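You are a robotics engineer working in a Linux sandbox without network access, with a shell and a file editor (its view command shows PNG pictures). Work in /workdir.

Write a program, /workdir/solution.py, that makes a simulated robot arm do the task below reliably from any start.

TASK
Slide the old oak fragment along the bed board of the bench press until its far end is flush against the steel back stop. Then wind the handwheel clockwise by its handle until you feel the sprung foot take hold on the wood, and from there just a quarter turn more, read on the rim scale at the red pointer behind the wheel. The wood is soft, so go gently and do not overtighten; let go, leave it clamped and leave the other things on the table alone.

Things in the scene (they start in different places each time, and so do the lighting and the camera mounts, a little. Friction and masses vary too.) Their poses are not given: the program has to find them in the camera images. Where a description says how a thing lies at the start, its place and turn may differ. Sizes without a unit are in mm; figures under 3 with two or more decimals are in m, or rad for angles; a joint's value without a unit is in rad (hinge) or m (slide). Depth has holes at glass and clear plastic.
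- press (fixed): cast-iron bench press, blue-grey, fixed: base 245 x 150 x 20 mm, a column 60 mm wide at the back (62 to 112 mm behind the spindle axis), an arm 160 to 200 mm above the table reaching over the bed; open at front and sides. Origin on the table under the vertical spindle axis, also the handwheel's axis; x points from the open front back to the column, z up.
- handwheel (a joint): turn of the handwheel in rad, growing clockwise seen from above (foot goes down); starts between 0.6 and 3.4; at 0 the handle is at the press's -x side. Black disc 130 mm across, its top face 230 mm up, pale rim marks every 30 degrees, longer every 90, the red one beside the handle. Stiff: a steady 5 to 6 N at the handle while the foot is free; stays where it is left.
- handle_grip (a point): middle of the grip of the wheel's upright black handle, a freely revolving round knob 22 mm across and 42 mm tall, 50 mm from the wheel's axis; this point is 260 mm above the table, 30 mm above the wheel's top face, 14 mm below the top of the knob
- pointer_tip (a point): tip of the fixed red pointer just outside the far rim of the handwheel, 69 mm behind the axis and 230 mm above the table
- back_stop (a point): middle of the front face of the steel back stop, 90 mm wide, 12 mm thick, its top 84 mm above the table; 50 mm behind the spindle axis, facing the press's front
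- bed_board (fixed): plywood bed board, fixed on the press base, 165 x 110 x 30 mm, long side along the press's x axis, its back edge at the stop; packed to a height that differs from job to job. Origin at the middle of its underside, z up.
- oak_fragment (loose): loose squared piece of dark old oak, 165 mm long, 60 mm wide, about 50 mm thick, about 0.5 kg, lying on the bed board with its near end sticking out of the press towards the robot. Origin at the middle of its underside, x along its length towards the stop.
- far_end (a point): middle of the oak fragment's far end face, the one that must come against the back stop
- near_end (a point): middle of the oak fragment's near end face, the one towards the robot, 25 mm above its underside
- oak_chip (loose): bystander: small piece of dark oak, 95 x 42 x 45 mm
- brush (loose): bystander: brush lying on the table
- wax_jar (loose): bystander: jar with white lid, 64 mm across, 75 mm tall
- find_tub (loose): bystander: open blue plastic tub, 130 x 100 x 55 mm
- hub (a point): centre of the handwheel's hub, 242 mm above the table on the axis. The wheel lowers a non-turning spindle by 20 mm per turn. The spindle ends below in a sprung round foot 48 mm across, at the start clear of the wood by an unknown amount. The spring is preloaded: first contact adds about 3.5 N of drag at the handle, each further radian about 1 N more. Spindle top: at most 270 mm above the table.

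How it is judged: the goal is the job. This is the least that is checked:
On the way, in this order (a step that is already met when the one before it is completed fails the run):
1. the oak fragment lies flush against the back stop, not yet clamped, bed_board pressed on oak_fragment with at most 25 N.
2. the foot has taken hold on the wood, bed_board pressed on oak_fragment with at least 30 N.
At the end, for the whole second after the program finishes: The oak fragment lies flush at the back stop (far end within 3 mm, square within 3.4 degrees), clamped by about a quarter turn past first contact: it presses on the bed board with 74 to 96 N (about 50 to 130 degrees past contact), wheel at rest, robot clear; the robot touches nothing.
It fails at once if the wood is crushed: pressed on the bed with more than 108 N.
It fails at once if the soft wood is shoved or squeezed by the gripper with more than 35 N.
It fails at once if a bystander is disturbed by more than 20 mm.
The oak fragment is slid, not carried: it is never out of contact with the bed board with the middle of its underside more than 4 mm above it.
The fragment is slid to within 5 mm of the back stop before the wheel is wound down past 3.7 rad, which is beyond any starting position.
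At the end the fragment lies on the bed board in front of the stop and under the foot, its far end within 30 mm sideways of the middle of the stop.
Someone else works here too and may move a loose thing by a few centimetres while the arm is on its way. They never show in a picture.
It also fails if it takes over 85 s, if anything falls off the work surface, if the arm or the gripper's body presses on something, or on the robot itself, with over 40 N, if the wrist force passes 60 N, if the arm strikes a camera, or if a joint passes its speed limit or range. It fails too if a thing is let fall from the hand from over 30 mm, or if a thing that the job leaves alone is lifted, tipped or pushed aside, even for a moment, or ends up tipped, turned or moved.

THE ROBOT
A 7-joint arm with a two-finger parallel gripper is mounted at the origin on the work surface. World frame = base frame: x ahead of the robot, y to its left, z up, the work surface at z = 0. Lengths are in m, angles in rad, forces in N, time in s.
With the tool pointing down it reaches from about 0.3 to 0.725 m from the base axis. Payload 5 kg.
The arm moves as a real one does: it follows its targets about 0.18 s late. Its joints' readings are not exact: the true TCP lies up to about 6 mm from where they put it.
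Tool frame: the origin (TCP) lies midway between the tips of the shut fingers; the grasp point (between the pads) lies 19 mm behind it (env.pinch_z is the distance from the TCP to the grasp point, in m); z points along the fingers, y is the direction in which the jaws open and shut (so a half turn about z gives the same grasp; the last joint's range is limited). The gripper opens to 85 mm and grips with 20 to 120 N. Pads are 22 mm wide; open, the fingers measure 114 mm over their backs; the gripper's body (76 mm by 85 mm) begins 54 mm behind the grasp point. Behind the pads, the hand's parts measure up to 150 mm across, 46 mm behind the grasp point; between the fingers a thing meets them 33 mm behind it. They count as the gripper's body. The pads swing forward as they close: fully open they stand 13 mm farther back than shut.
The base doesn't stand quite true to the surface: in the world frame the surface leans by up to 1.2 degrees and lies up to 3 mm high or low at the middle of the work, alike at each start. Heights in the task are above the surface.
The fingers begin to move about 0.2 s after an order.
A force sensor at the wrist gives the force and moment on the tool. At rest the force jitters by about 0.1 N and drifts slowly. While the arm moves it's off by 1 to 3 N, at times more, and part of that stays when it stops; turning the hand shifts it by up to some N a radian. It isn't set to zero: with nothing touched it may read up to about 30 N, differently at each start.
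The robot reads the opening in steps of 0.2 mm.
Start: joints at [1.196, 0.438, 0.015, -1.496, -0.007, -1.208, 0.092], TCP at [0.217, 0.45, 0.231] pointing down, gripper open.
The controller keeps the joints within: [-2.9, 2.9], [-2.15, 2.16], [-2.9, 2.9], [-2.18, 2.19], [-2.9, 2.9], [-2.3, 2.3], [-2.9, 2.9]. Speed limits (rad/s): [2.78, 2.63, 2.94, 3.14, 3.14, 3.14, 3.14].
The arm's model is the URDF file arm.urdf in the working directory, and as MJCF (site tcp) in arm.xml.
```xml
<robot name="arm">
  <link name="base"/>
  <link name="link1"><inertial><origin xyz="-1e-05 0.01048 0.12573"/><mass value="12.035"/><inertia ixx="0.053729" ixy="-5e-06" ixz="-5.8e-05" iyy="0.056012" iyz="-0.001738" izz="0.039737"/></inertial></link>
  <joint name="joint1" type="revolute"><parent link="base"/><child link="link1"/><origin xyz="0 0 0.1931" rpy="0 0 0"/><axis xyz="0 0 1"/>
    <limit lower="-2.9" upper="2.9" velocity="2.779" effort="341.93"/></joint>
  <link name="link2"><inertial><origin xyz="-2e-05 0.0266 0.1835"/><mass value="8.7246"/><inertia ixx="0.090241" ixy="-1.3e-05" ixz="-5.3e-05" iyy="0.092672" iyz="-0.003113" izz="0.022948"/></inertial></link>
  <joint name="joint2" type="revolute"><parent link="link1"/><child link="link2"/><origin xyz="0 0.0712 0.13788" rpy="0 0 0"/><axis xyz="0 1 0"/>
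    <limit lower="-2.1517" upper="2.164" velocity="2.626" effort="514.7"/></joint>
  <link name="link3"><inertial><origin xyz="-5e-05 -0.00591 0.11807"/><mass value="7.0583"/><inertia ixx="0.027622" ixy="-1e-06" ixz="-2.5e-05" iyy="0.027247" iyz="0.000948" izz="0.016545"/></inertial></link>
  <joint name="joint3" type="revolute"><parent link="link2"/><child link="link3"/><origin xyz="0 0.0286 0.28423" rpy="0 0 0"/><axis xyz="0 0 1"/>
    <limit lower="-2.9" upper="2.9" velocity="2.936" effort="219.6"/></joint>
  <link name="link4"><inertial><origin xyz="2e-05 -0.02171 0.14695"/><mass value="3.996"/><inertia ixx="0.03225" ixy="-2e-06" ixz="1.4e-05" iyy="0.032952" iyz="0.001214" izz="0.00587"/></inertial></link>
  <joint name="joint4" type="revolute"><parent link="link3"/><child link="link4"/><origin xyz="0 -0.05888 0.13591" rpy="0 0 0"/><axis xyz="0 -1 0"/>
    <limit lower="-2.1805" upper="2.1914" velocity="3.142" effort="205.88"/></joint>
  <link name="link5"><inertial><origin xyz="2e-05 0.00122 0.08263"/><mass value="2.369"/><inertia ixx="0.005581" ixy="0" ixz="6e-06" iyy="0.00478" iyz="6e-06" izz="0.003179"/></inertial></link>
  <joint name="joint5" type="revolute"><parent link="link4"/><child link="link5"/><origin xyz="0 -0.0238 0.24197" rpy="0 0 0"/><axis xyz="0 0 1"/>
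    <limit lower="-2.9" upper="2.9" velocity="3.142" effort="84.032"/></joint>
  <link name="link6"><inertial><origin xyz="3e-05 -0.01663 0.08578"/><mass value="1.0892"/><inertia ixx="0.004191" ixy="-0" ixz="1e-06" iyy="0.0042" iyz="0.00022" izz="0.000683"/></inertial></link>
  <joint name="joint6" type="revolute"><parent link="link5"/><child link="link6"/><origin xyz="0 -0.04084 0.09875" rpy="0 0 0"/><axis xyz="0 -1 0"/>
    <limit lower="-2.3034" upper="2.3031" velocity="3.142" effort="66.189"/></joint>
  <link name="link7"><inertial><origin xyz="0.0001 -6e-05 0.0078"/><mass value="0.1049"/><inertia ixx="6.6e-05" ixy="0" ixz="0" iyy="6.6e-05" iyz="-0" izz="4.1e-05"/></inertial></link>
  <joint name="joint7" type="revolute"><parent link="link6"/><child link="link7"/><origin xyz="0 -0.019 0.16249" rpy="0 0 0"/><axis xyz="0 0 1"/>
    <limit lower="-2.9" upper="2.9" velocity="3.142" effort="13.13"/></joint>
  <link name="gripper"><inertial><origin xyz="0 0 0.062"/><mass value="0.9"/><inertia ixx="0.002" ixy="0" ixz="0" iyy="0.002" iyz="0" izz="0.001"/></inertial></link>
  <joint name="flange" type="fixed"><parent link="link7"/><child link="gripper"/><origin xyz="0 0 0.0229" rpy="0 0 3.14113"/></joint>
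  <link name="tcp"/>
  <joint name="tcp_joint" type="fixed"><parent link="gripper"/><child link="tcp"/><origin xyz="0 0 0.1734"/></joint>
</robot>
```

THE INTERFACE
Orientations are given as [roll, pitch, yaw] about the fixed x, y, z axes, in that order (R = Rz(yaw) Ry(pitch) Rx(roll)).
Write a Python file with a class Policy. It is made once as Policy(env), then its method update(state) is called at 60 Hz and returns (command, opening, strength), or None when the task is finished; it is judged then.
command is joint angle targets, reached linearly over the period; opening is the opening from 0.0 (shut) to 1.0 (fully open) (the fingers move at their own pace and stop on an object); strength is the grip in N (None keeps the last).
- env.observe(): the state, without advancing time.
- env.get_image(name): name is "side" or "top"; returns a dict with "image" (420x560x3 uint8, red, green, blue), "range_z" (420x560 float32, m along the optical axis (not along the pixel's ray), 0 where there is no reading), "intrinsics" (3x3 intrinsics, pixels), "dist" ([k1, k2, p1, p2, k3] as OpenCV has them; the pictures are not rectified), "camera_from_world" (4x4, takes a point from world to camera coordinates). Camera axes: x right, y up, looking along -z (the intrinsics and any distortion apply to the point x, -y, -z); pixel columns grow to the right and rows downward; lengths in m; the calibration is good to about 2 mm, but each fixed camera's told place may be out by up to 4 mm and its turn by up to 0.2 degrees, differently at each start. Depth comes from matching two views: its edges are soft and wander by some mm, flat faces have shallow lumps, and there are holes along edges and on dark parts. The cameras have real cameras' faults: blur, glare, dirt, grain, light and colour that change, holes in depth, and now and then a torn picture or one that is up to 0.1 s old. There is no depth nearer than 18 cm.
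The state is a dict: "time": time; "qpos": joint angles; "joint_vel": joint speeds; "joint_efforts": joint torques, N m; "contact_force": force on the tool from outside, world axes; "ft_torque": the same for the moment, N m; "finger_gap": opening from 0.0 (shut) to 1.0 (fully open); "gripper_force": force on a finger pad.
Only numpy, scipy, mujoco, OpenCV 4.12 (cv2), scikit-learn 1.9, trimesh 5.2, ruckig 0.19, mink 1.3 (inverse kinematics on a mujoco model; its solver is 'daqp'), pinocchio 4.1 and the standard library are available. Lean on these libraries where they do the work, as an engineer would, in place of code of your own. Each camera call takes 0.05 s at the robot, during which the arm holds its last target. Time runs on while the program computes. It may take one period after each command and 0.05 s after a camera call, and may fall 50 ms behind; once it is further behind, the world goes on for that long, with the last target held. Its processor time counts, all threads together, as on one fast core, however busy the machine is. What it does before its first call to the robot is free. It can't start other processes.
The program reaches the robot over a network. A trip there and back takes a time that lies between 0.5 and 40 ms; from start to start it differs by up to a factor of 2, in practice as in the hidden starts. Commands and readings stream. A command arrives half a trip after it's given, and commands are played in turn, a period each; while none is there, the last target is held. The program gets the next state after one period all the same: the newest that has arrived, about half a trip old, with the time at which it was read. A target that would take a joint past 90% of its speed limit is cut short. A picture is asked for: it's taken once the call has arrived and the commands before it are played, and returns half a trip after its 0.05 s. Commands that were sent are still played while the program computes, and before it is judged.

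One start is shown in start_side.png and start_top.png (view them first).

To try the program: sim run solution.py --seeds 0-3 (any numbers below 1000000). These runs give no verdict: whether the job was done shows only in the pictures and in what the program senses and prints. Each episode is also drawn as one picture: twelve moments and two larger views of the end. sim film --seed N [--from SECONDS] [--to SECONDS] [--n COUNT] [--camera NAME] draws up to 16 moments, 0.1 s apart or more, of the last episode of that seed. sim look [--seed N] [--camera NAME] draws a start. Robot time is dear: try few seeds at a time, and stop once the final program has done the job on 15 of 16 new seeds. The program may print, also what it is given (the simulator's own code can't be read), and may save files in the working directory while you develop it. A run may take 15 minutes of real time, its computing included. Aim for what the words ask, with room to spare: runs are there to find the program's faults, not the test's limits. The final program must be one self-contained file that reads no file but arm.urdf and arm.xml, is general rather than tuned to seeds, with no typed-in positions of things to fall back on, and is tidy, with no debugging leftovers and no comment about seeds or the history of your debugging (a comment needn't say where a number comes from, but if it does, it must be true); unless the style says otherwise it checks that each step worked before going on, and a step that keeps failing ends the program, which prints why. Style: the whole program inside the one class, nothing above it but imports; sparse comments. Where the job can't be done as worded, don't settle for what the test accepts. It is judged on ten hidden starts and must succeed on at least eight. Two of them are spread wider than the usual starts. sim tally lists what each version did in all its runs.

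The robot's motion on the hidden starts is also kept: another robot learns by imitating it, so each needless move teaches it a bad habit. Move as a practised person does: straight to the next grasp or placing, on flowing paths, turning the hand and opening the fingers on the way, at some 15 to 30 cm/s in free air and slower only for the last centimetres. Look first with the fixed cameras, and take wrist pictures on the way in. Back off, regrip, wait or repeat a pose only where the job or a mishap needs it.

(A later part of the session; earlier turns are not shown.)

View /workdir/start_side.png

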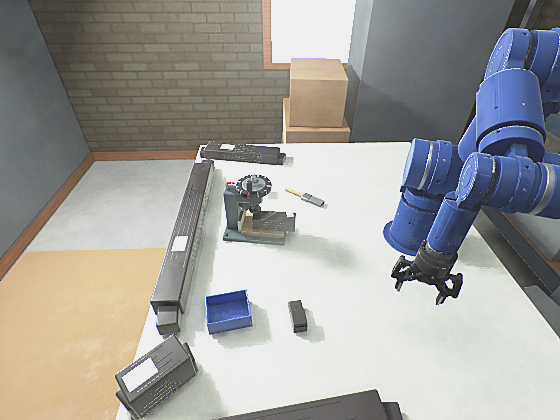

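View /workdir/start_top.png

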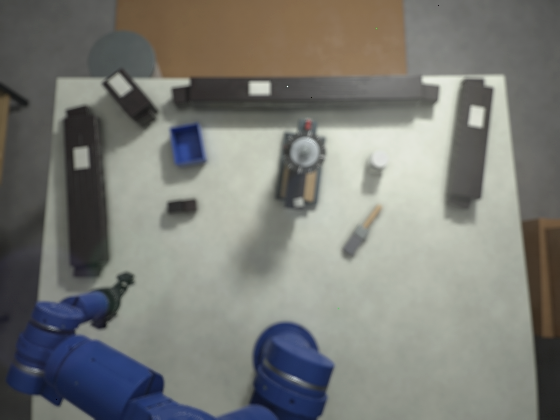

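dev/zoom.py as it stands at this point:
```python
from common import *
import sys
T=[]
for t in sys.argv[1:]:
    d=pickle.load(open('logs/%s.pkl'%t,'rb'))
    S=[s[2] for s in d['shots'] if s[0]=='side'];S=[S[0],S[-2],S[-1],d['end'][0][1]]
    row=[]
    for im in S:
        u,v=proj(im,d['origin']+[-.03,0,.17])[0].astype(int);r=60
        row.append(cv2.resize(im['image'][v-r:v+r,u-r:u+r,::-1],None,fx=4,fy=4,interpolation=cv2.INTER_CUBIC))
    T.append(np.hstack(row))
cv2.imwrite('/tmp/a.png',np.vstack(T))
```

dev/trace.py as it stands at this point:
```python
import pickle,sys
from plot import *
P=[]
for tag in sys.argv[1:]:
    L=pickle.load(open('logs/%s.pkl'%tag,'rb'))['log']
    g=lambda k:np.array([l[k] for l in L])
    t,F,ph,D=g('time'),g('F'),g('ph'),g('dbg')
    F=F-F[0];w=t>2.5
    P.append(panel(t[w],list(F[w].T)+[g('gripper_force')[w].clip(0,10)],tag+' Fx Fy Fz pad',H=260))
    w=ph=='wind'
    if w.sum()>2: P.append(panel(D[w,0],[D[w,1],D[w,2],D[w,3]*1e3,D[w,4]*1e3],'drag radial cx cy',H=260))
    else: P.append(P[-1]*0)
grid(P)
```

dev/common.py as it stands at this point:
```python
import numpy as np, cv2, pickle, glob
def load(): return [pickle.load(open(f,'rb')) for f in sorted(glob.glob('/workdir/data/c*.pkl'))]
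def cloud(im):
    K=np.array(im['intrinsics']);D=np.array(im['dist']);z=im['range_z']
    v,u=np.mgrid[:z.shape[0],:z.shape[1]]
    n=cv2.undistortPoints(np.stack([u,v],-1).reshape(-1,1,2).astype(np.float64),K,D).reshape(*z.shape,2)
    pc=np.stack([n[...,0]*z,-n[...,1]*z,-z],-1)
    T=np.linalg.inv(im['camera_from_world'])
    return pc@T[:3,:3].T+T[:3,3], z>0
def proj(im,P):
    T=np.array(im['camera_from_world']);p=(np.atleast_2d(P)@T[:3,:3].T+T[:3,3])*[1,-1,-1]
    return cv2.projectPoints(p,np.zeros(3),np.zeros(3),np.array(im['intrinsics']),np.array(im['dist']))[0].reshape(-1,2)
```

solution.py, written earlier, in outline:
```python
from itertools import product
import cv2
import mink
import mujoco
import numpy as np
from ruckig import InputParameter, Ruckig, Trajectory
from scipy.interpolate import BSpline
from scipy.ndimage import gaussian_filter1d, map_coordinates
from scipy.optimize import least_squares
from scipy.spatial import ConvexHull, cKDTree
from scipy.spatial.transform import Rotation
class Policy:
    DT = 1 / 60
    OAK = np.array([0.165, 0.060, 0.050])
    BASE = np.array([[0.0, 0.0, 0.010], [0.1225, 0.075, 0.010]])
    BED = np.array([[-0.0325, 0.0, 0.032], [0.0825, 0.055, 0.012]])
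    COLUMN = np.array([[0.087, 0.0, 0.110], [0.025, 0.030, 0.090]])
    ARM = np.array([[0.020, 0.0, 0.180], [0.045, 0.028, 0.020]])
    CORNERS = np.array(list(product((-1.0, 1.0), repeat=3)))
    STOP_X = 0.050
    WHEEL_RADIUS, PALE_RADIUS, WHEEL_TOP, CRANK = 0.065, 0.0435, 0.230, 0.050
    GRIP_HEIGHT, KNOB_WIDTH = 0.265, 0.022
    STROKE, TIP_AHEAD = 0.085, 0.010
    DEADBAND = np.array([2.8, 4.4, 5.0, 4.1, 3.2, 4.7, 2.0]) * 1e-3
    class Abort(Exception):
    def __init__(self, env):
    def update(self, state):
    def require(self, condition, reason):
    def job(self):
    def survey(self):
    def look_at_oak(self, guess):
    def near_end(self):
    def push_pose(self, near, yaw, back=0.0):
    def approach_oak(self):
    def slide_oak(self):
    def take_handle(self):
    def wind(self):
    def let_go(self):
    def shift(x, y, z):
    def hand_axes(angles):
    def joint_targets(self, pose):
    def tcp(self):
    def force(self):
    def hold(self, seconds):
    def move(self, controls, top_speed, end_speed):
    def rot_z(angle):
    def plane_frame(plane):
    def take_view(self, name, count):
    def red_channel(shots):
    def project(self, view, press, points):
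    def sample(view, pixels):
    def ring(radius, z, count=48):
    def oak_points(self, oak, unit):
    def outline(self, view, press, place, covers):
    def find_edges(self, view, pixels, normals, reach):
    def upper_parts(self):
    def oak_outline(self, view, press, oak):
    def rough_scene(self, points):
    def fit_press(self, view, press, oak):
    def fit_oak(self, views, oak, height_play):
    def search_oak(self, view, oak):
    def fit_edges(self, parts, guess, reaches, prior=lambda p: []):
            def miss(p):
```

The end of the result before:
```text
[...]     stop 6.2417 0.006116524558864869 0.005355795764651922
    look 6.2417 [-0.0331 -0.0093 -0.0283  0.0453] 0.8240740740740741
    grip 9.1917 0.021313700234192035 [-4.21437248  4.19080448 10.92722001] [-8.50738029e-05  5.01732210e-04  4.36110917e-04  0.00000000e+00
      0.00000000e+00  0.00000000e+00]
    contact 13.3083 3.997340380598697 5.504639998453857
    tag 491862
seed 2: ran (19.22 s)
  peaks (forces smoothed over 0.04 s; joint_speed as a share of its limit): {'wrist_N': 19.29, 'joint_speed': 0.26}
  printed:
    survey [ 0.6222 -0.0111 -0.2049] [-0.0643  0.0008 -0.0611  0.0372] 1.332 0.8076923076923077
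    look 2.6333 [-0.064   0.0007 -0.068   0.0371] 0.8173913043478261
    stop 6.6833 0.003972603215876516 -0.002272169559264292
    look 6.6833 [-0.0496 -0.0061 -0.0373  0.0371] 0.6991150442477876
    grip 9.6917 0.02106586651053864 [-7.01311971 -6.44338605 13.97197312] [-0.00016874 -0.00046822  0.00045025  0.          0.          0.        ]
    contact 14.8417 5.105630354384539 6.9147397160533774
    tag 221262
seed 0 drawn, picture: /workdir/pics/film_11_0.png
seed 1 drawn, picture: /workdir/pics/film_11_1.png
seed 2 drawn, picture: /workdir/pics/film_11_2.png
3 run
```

```bash
cd /workdir; python dev/zoom.py 378621 491862 221262; cp /tmp/a.png /tmp/b.png; python dev/trace.py 378621 491862 221262
```

View /tmp/a.png

View /tmp/b.png

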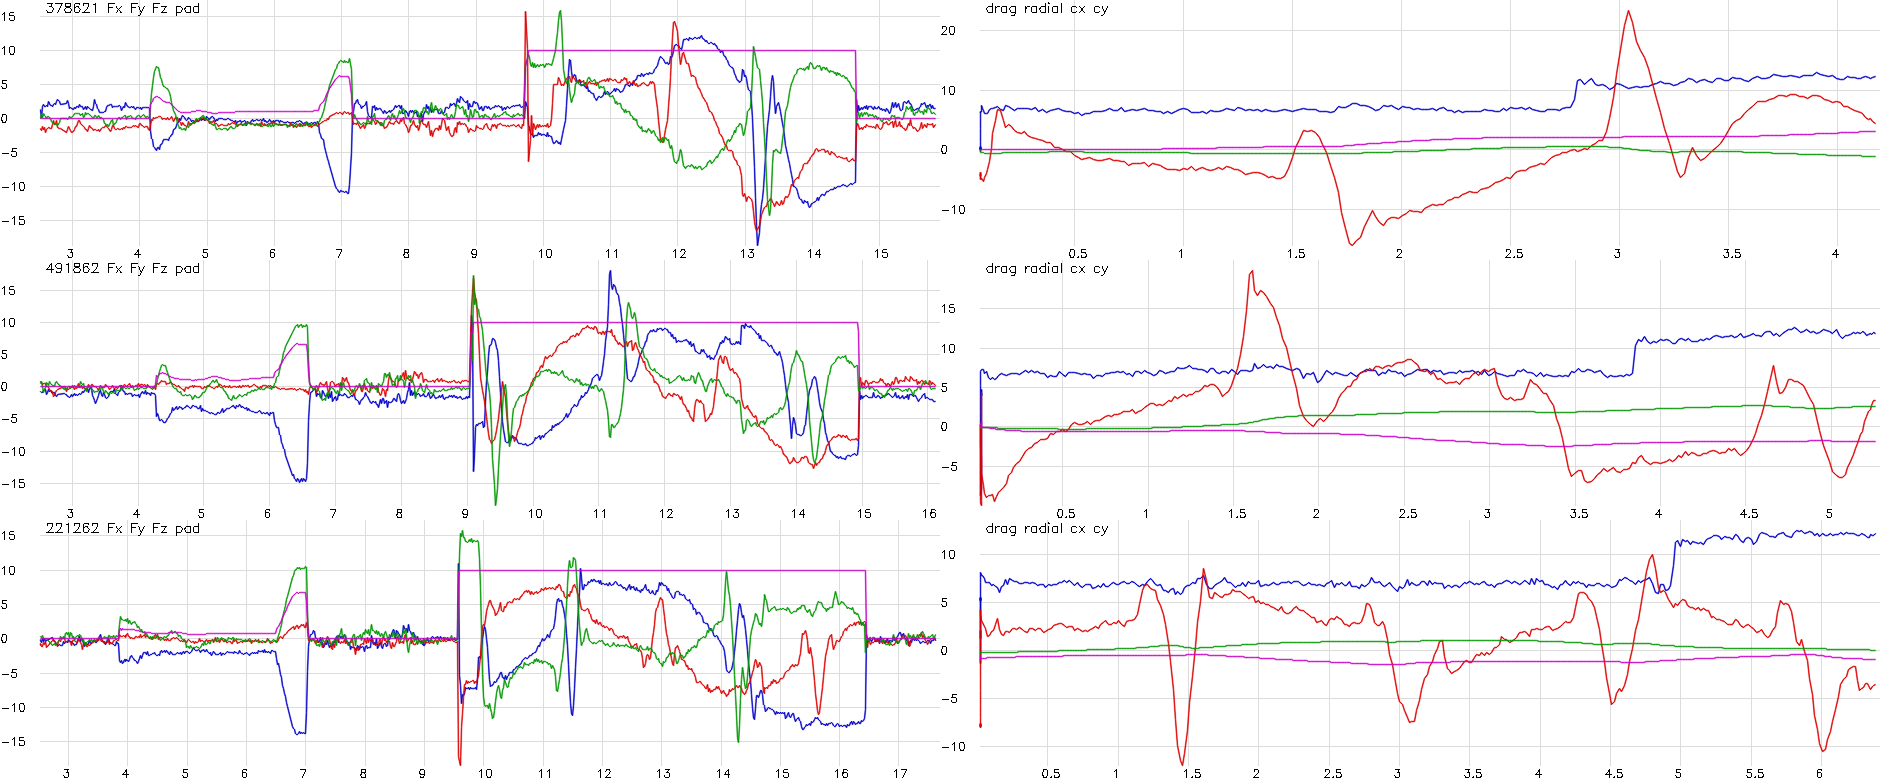

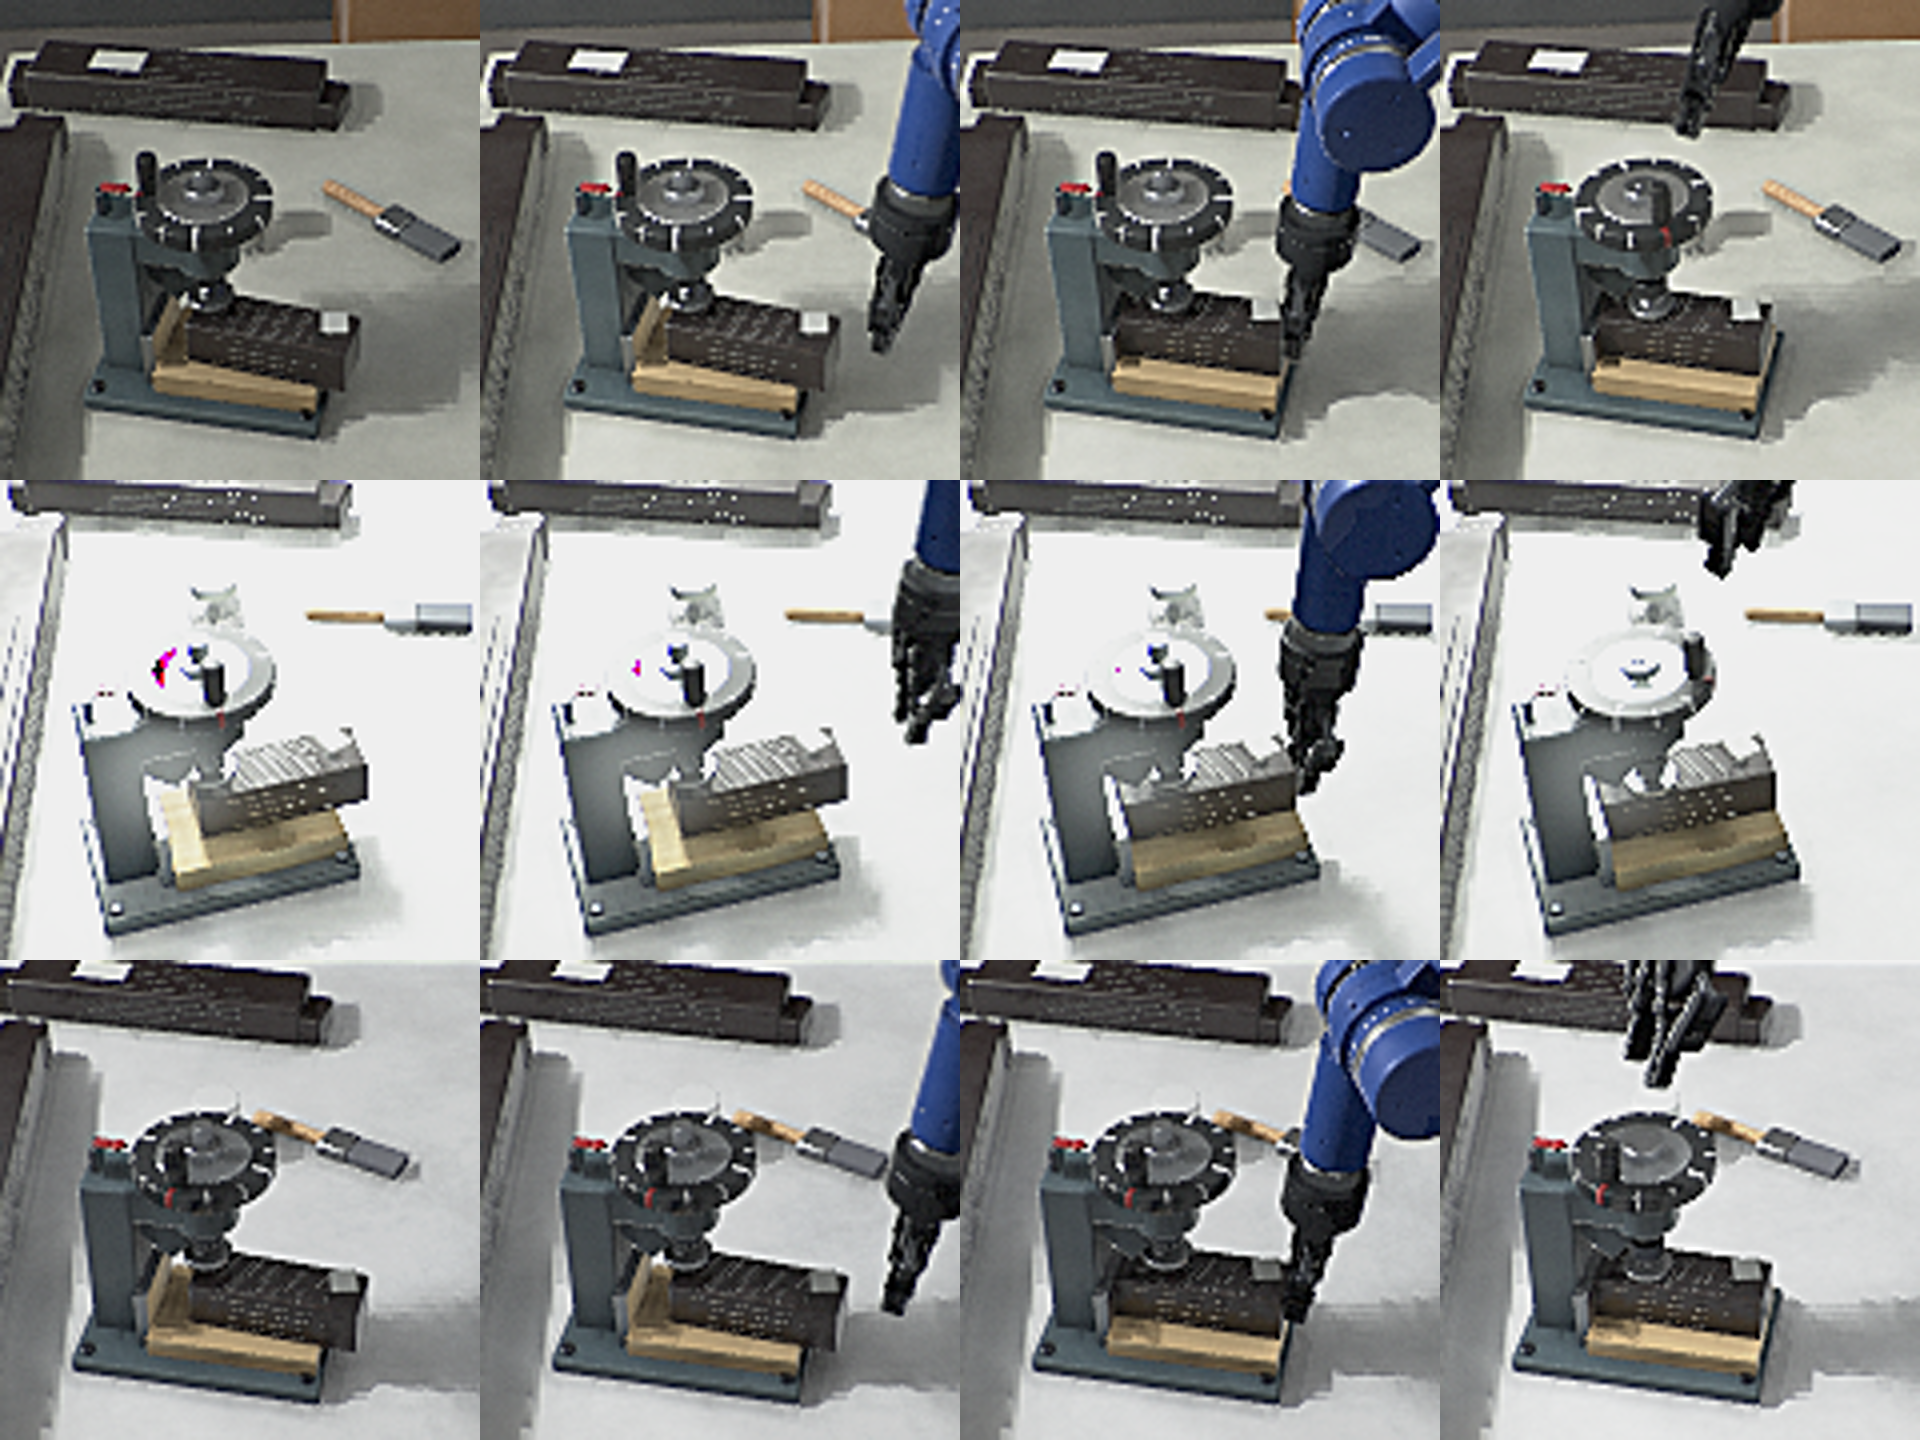

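```bash
cd /workdir; cat > dev/ev.py <<'E'
from common import *
import sys,time
sys.path.insert(0,'/workdir')
from solution import Policy
np.set_printoptions(precision=1,suppress=True,linewidth=200,floatmode='fixed')
U=np.array([1e3,1e3,57.3,1e3])
class Env:
    pinch_z=.0187
    def __init__(s,d): s.q=[x[2] for x in d['shots']];s.d=d
    def observe(s): return s.d['log'][0]
    def get_image(s,n): return s.q.pop(0)
tiles=[]
for tag in sys.argv[1:]:
    d=pickle.load(open('logs/%s.pkl'%tag,'rb'));p=Policy(Env(d));p.survey();v=p.side;o0=p.oak.copy();out=[tag,o0*U]
    for ims in([d['shots'][-1][2]],[e[1] for e in d['end'][:3]]):
        v['red']=p.red_channel(ims);t=time.process_time()
        o,sh=p.fit_oak([v],p.search_oak(v,o0),.0002);out+=[o*U,round(sh,2)]
        u0,v0=p.project(v,v['press'],np.array([-.03,0,.07])).astype(int)-[40,28]
        I=cv2.resize(ims[0]['image'][v0:v0+56,u0:u0+80,::-1],None,fx=8,fy=8,interpolation=cv2.INTER_CUBIC)
        def draw(P,c):
            for q in p.project(v,v['press'],P): cv2.circle(I,tuple(((q-[u0,v0]+.5)*8).astype(int)),1,c,-1)
        draw(p.oak_points(o,p.oak_outline(v,v['press'],o)[0]),(0,255,0))
        draw(np.c_[np.linspace(-.115,.05,40),np.full(40,.055),np.full(40,o[3])],(0,0,255))
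        tiles.append(I)
    print(*out,round(time.process_time()-t,3))
tiles+=[tiles[0]*0]*(-len(tiles)%2)
cv2.imwrite('/tmp/a.png',np.vstack([np.hstack(tiles[i:i+2]) for i in range(0,len(tiles),2)]))
E
OMP_NUM_THREADS=1 python dev/ev.py 378621 491862 221262 | grep -v survey
```

View /tmp/a.png

```text
378621 [-59.7   6.9  -6.1  40.7] [-23.3  -3.6  -1.7  40.7] 0.73 [-22.5  -3.4  -1.2  40.7] 0.75 0.032
491862 [-64.4  -7.6   0.4  45.3] [-33.2  -9.3  -1.5  45.3] 0.82 [-33.0  -9.2  -1.7  45.3] 0.93 0.032
221262 [-64.3   0.8  -3.5  37.2] [-26.8  -6.6  -1.8  37.2] 0.72 [-25.5  -6.9  -1.8  37.2] 0.84 0.031
```

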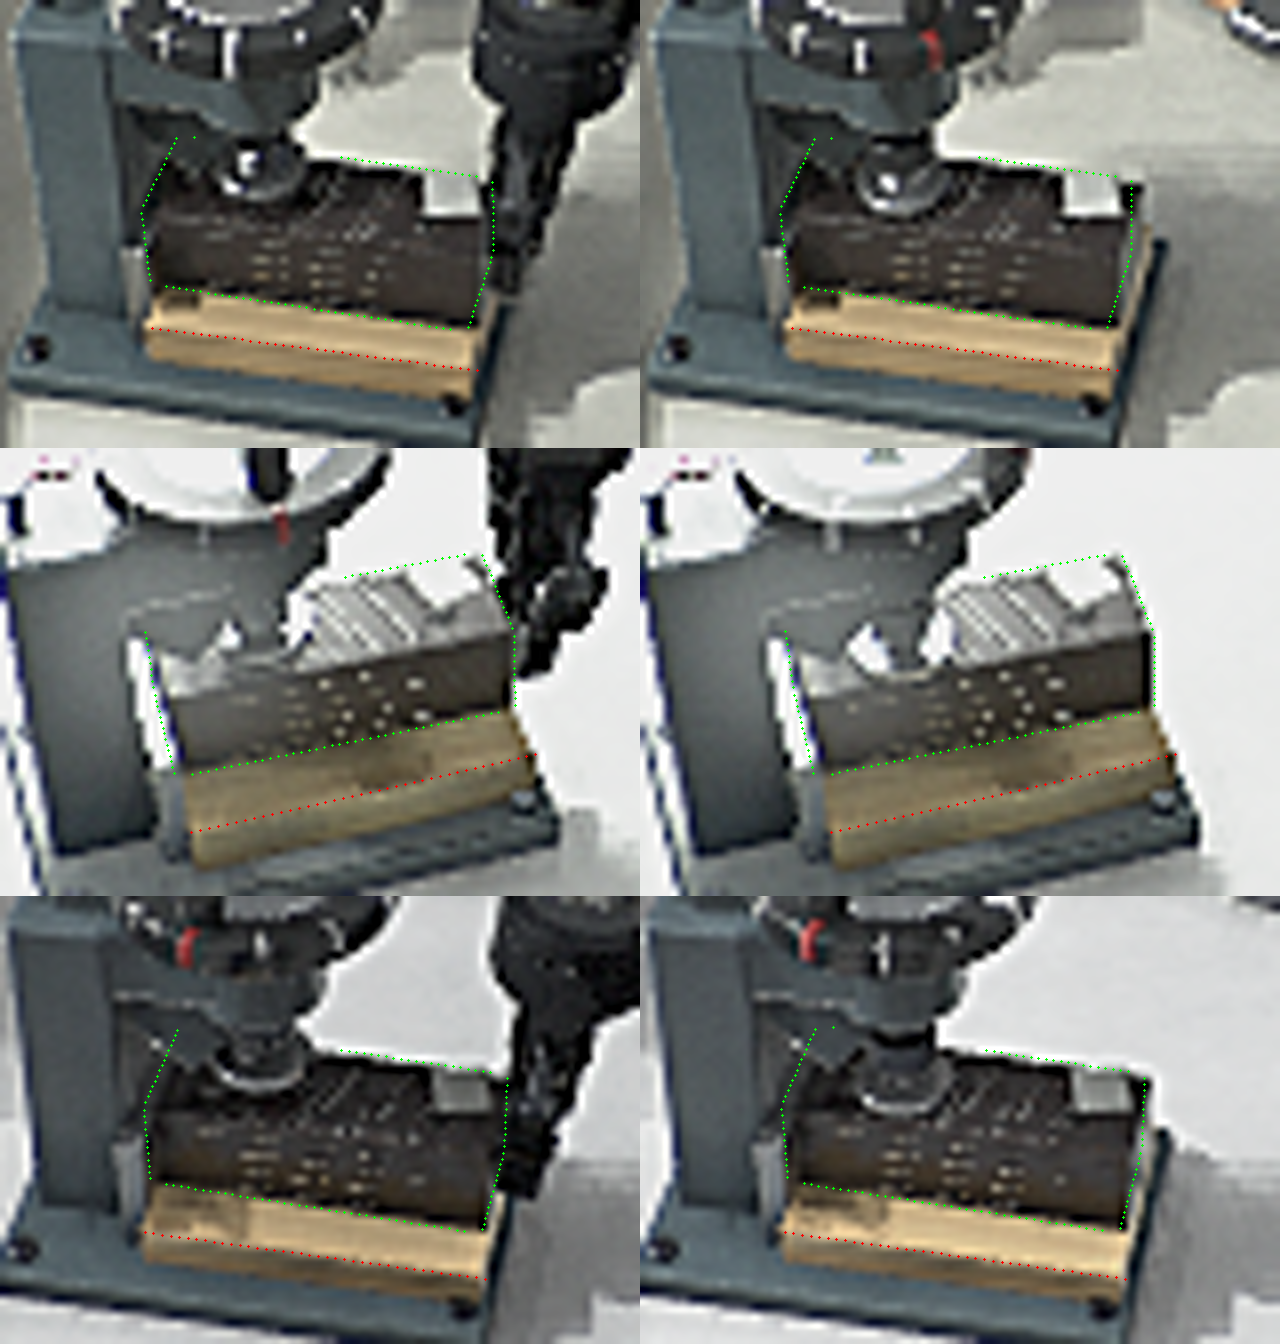

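```bash
cd /workdir; cat > dev/ev2.py <<'E'
from common import *
import sys,time
sys.path.insert(0,'/workdir')
from solution import Policy
class Env:
    pinch_z=.0187
    def __init__(s,d): s.q=[x[2] for x in d['shots']];s.d=d
    def observe(s): return s.d['log'][0]
    def get_image(s,n): return s.q.pop(0)
def line(p,v,o,y,z,x0,x1,sign):
    xs=np.linspace(x0,x1,40);ys=np.linspace(-.012,.012,49)
    P=np.stack(np.broadcast_arrays(xs[:,None],y+ys[None],z),-1)@p.rot_z(o[2]).T+[o[0],o[1],0]
    pr=p.sample(v,p.project(v,v['press'],P));r=sign*(pr[:,8:]-pr[:,:-8]);e=ys[4:-4][r.argmax(1)]
    from scipy.stats import theilslopes
    k=theilslopes(e,xs);return '%.1f(%.1f)'%(np.degrees(k[0]+o[2]),np.median(e)*1e3)
T=[]
for tag in sys.argv[1:]:
    d=pickle.load(open('logs/%s.pkl'%tag,'rb'));p=Policy(Env(d));p.survey();v=p.side;o0=p.oak.copy()
    p.env=Env(d);top=p.take_view('top',3);top['press']=p.fit_press(top,v['press'],o0)[0]
    print(tag,'top start L',line(p,top,o0,.03,o0[3]+.025,-.055,.02,1),'R',line(p,top,o0,-.03,o0[3]+.025,-.055,.02,-1),'yaw top-side %.1f'%np.degrees(top['press'][2]-v['press'][2]))
    row=[]
    for ims in([x[2] for x in d['shots'][3:6]],[e[1] for e in d['end'][:3]]):
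        v['red']=p.red_channel(ims)
        o,sh=p.fit_oak([v],p.search_oak(v,o0),.0002)
        print('   fit %.1f'%np.degrees(o[2]),'bottom',line(p,v,o,.03,o[3],-.05,.07,1),'far top',line(p,v,o,-.03,o[3]+.05,-.05,.015,-1),'bed',line(p,v,np.array([-.0325,0,0]),.055,.02,-.07,.07,-1),'base',line(p,v,np.zeros(3),.075,0,-.11,.11,1))
        g=np.stack(np.broadcast_arrays(np.linspace(.08,-.18,780)[None],np.linspace(-.13,.11,720//2)[:,None],o[3]),-1)
        px=p.project(v,v['press'],g).astype(np.float32);I=cv2.remap(np.mean([i['image'] for i in ims],0).astype(np.uint8)[...,::-1].copy(),px[...,0],px[...,1],cv2.INTER_CUBIC)
        I[::15,::6]=(0,255,0);row.append(I)
    T.append(np.hstack(row))
cv2.imwrite('/tmp/a.png',np.vstack(T))
E
OMP_NUM_THREADS=1 python dev/ev2.py 378621 491862 221262 | grep -v survey
```

View /tmp/a.png

```text
378621 top start L -4.7(1.0) R 0.5(0.0) yaw top-side -0.0
   fit -6.2 bottom -6.2(-1.0) far top -7.7(3.0) bed 0.6(1.5) base 0.0(-0.5)
   fit -1.2 bottom -0.3(-0.5) far top -1.2(3.5) bed 0.6(1.5) base 0.0(-0.5)
491862 top start L 1.9(0.5) R 0.4(-1.5) yaw top-side -1.1
   fit 0.5 bottom 0.5(-1.3) far top 0.8(3.8) bed -2.2(-0.5) base 0.0(-0.5)
   fit -1.7 bottom -1.3(-1.3) far top -1.7(4.0) bed -1.6(-1.0) base 0.0(-0.5)
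221262 top start L -4.4(1.5) R 4.3(1.7) yaw top-side 0.3
   fit -3.7 bottom -4.1(-1.0) far top -3.7(3.0) bed 0.0(-0.3) base 0.0(-0.5)
   fit -1.8 bottom -1.2(-0.8) far top 0.5(2.8) bed 0.9(-0.3) base 0.0(-0.5)
```

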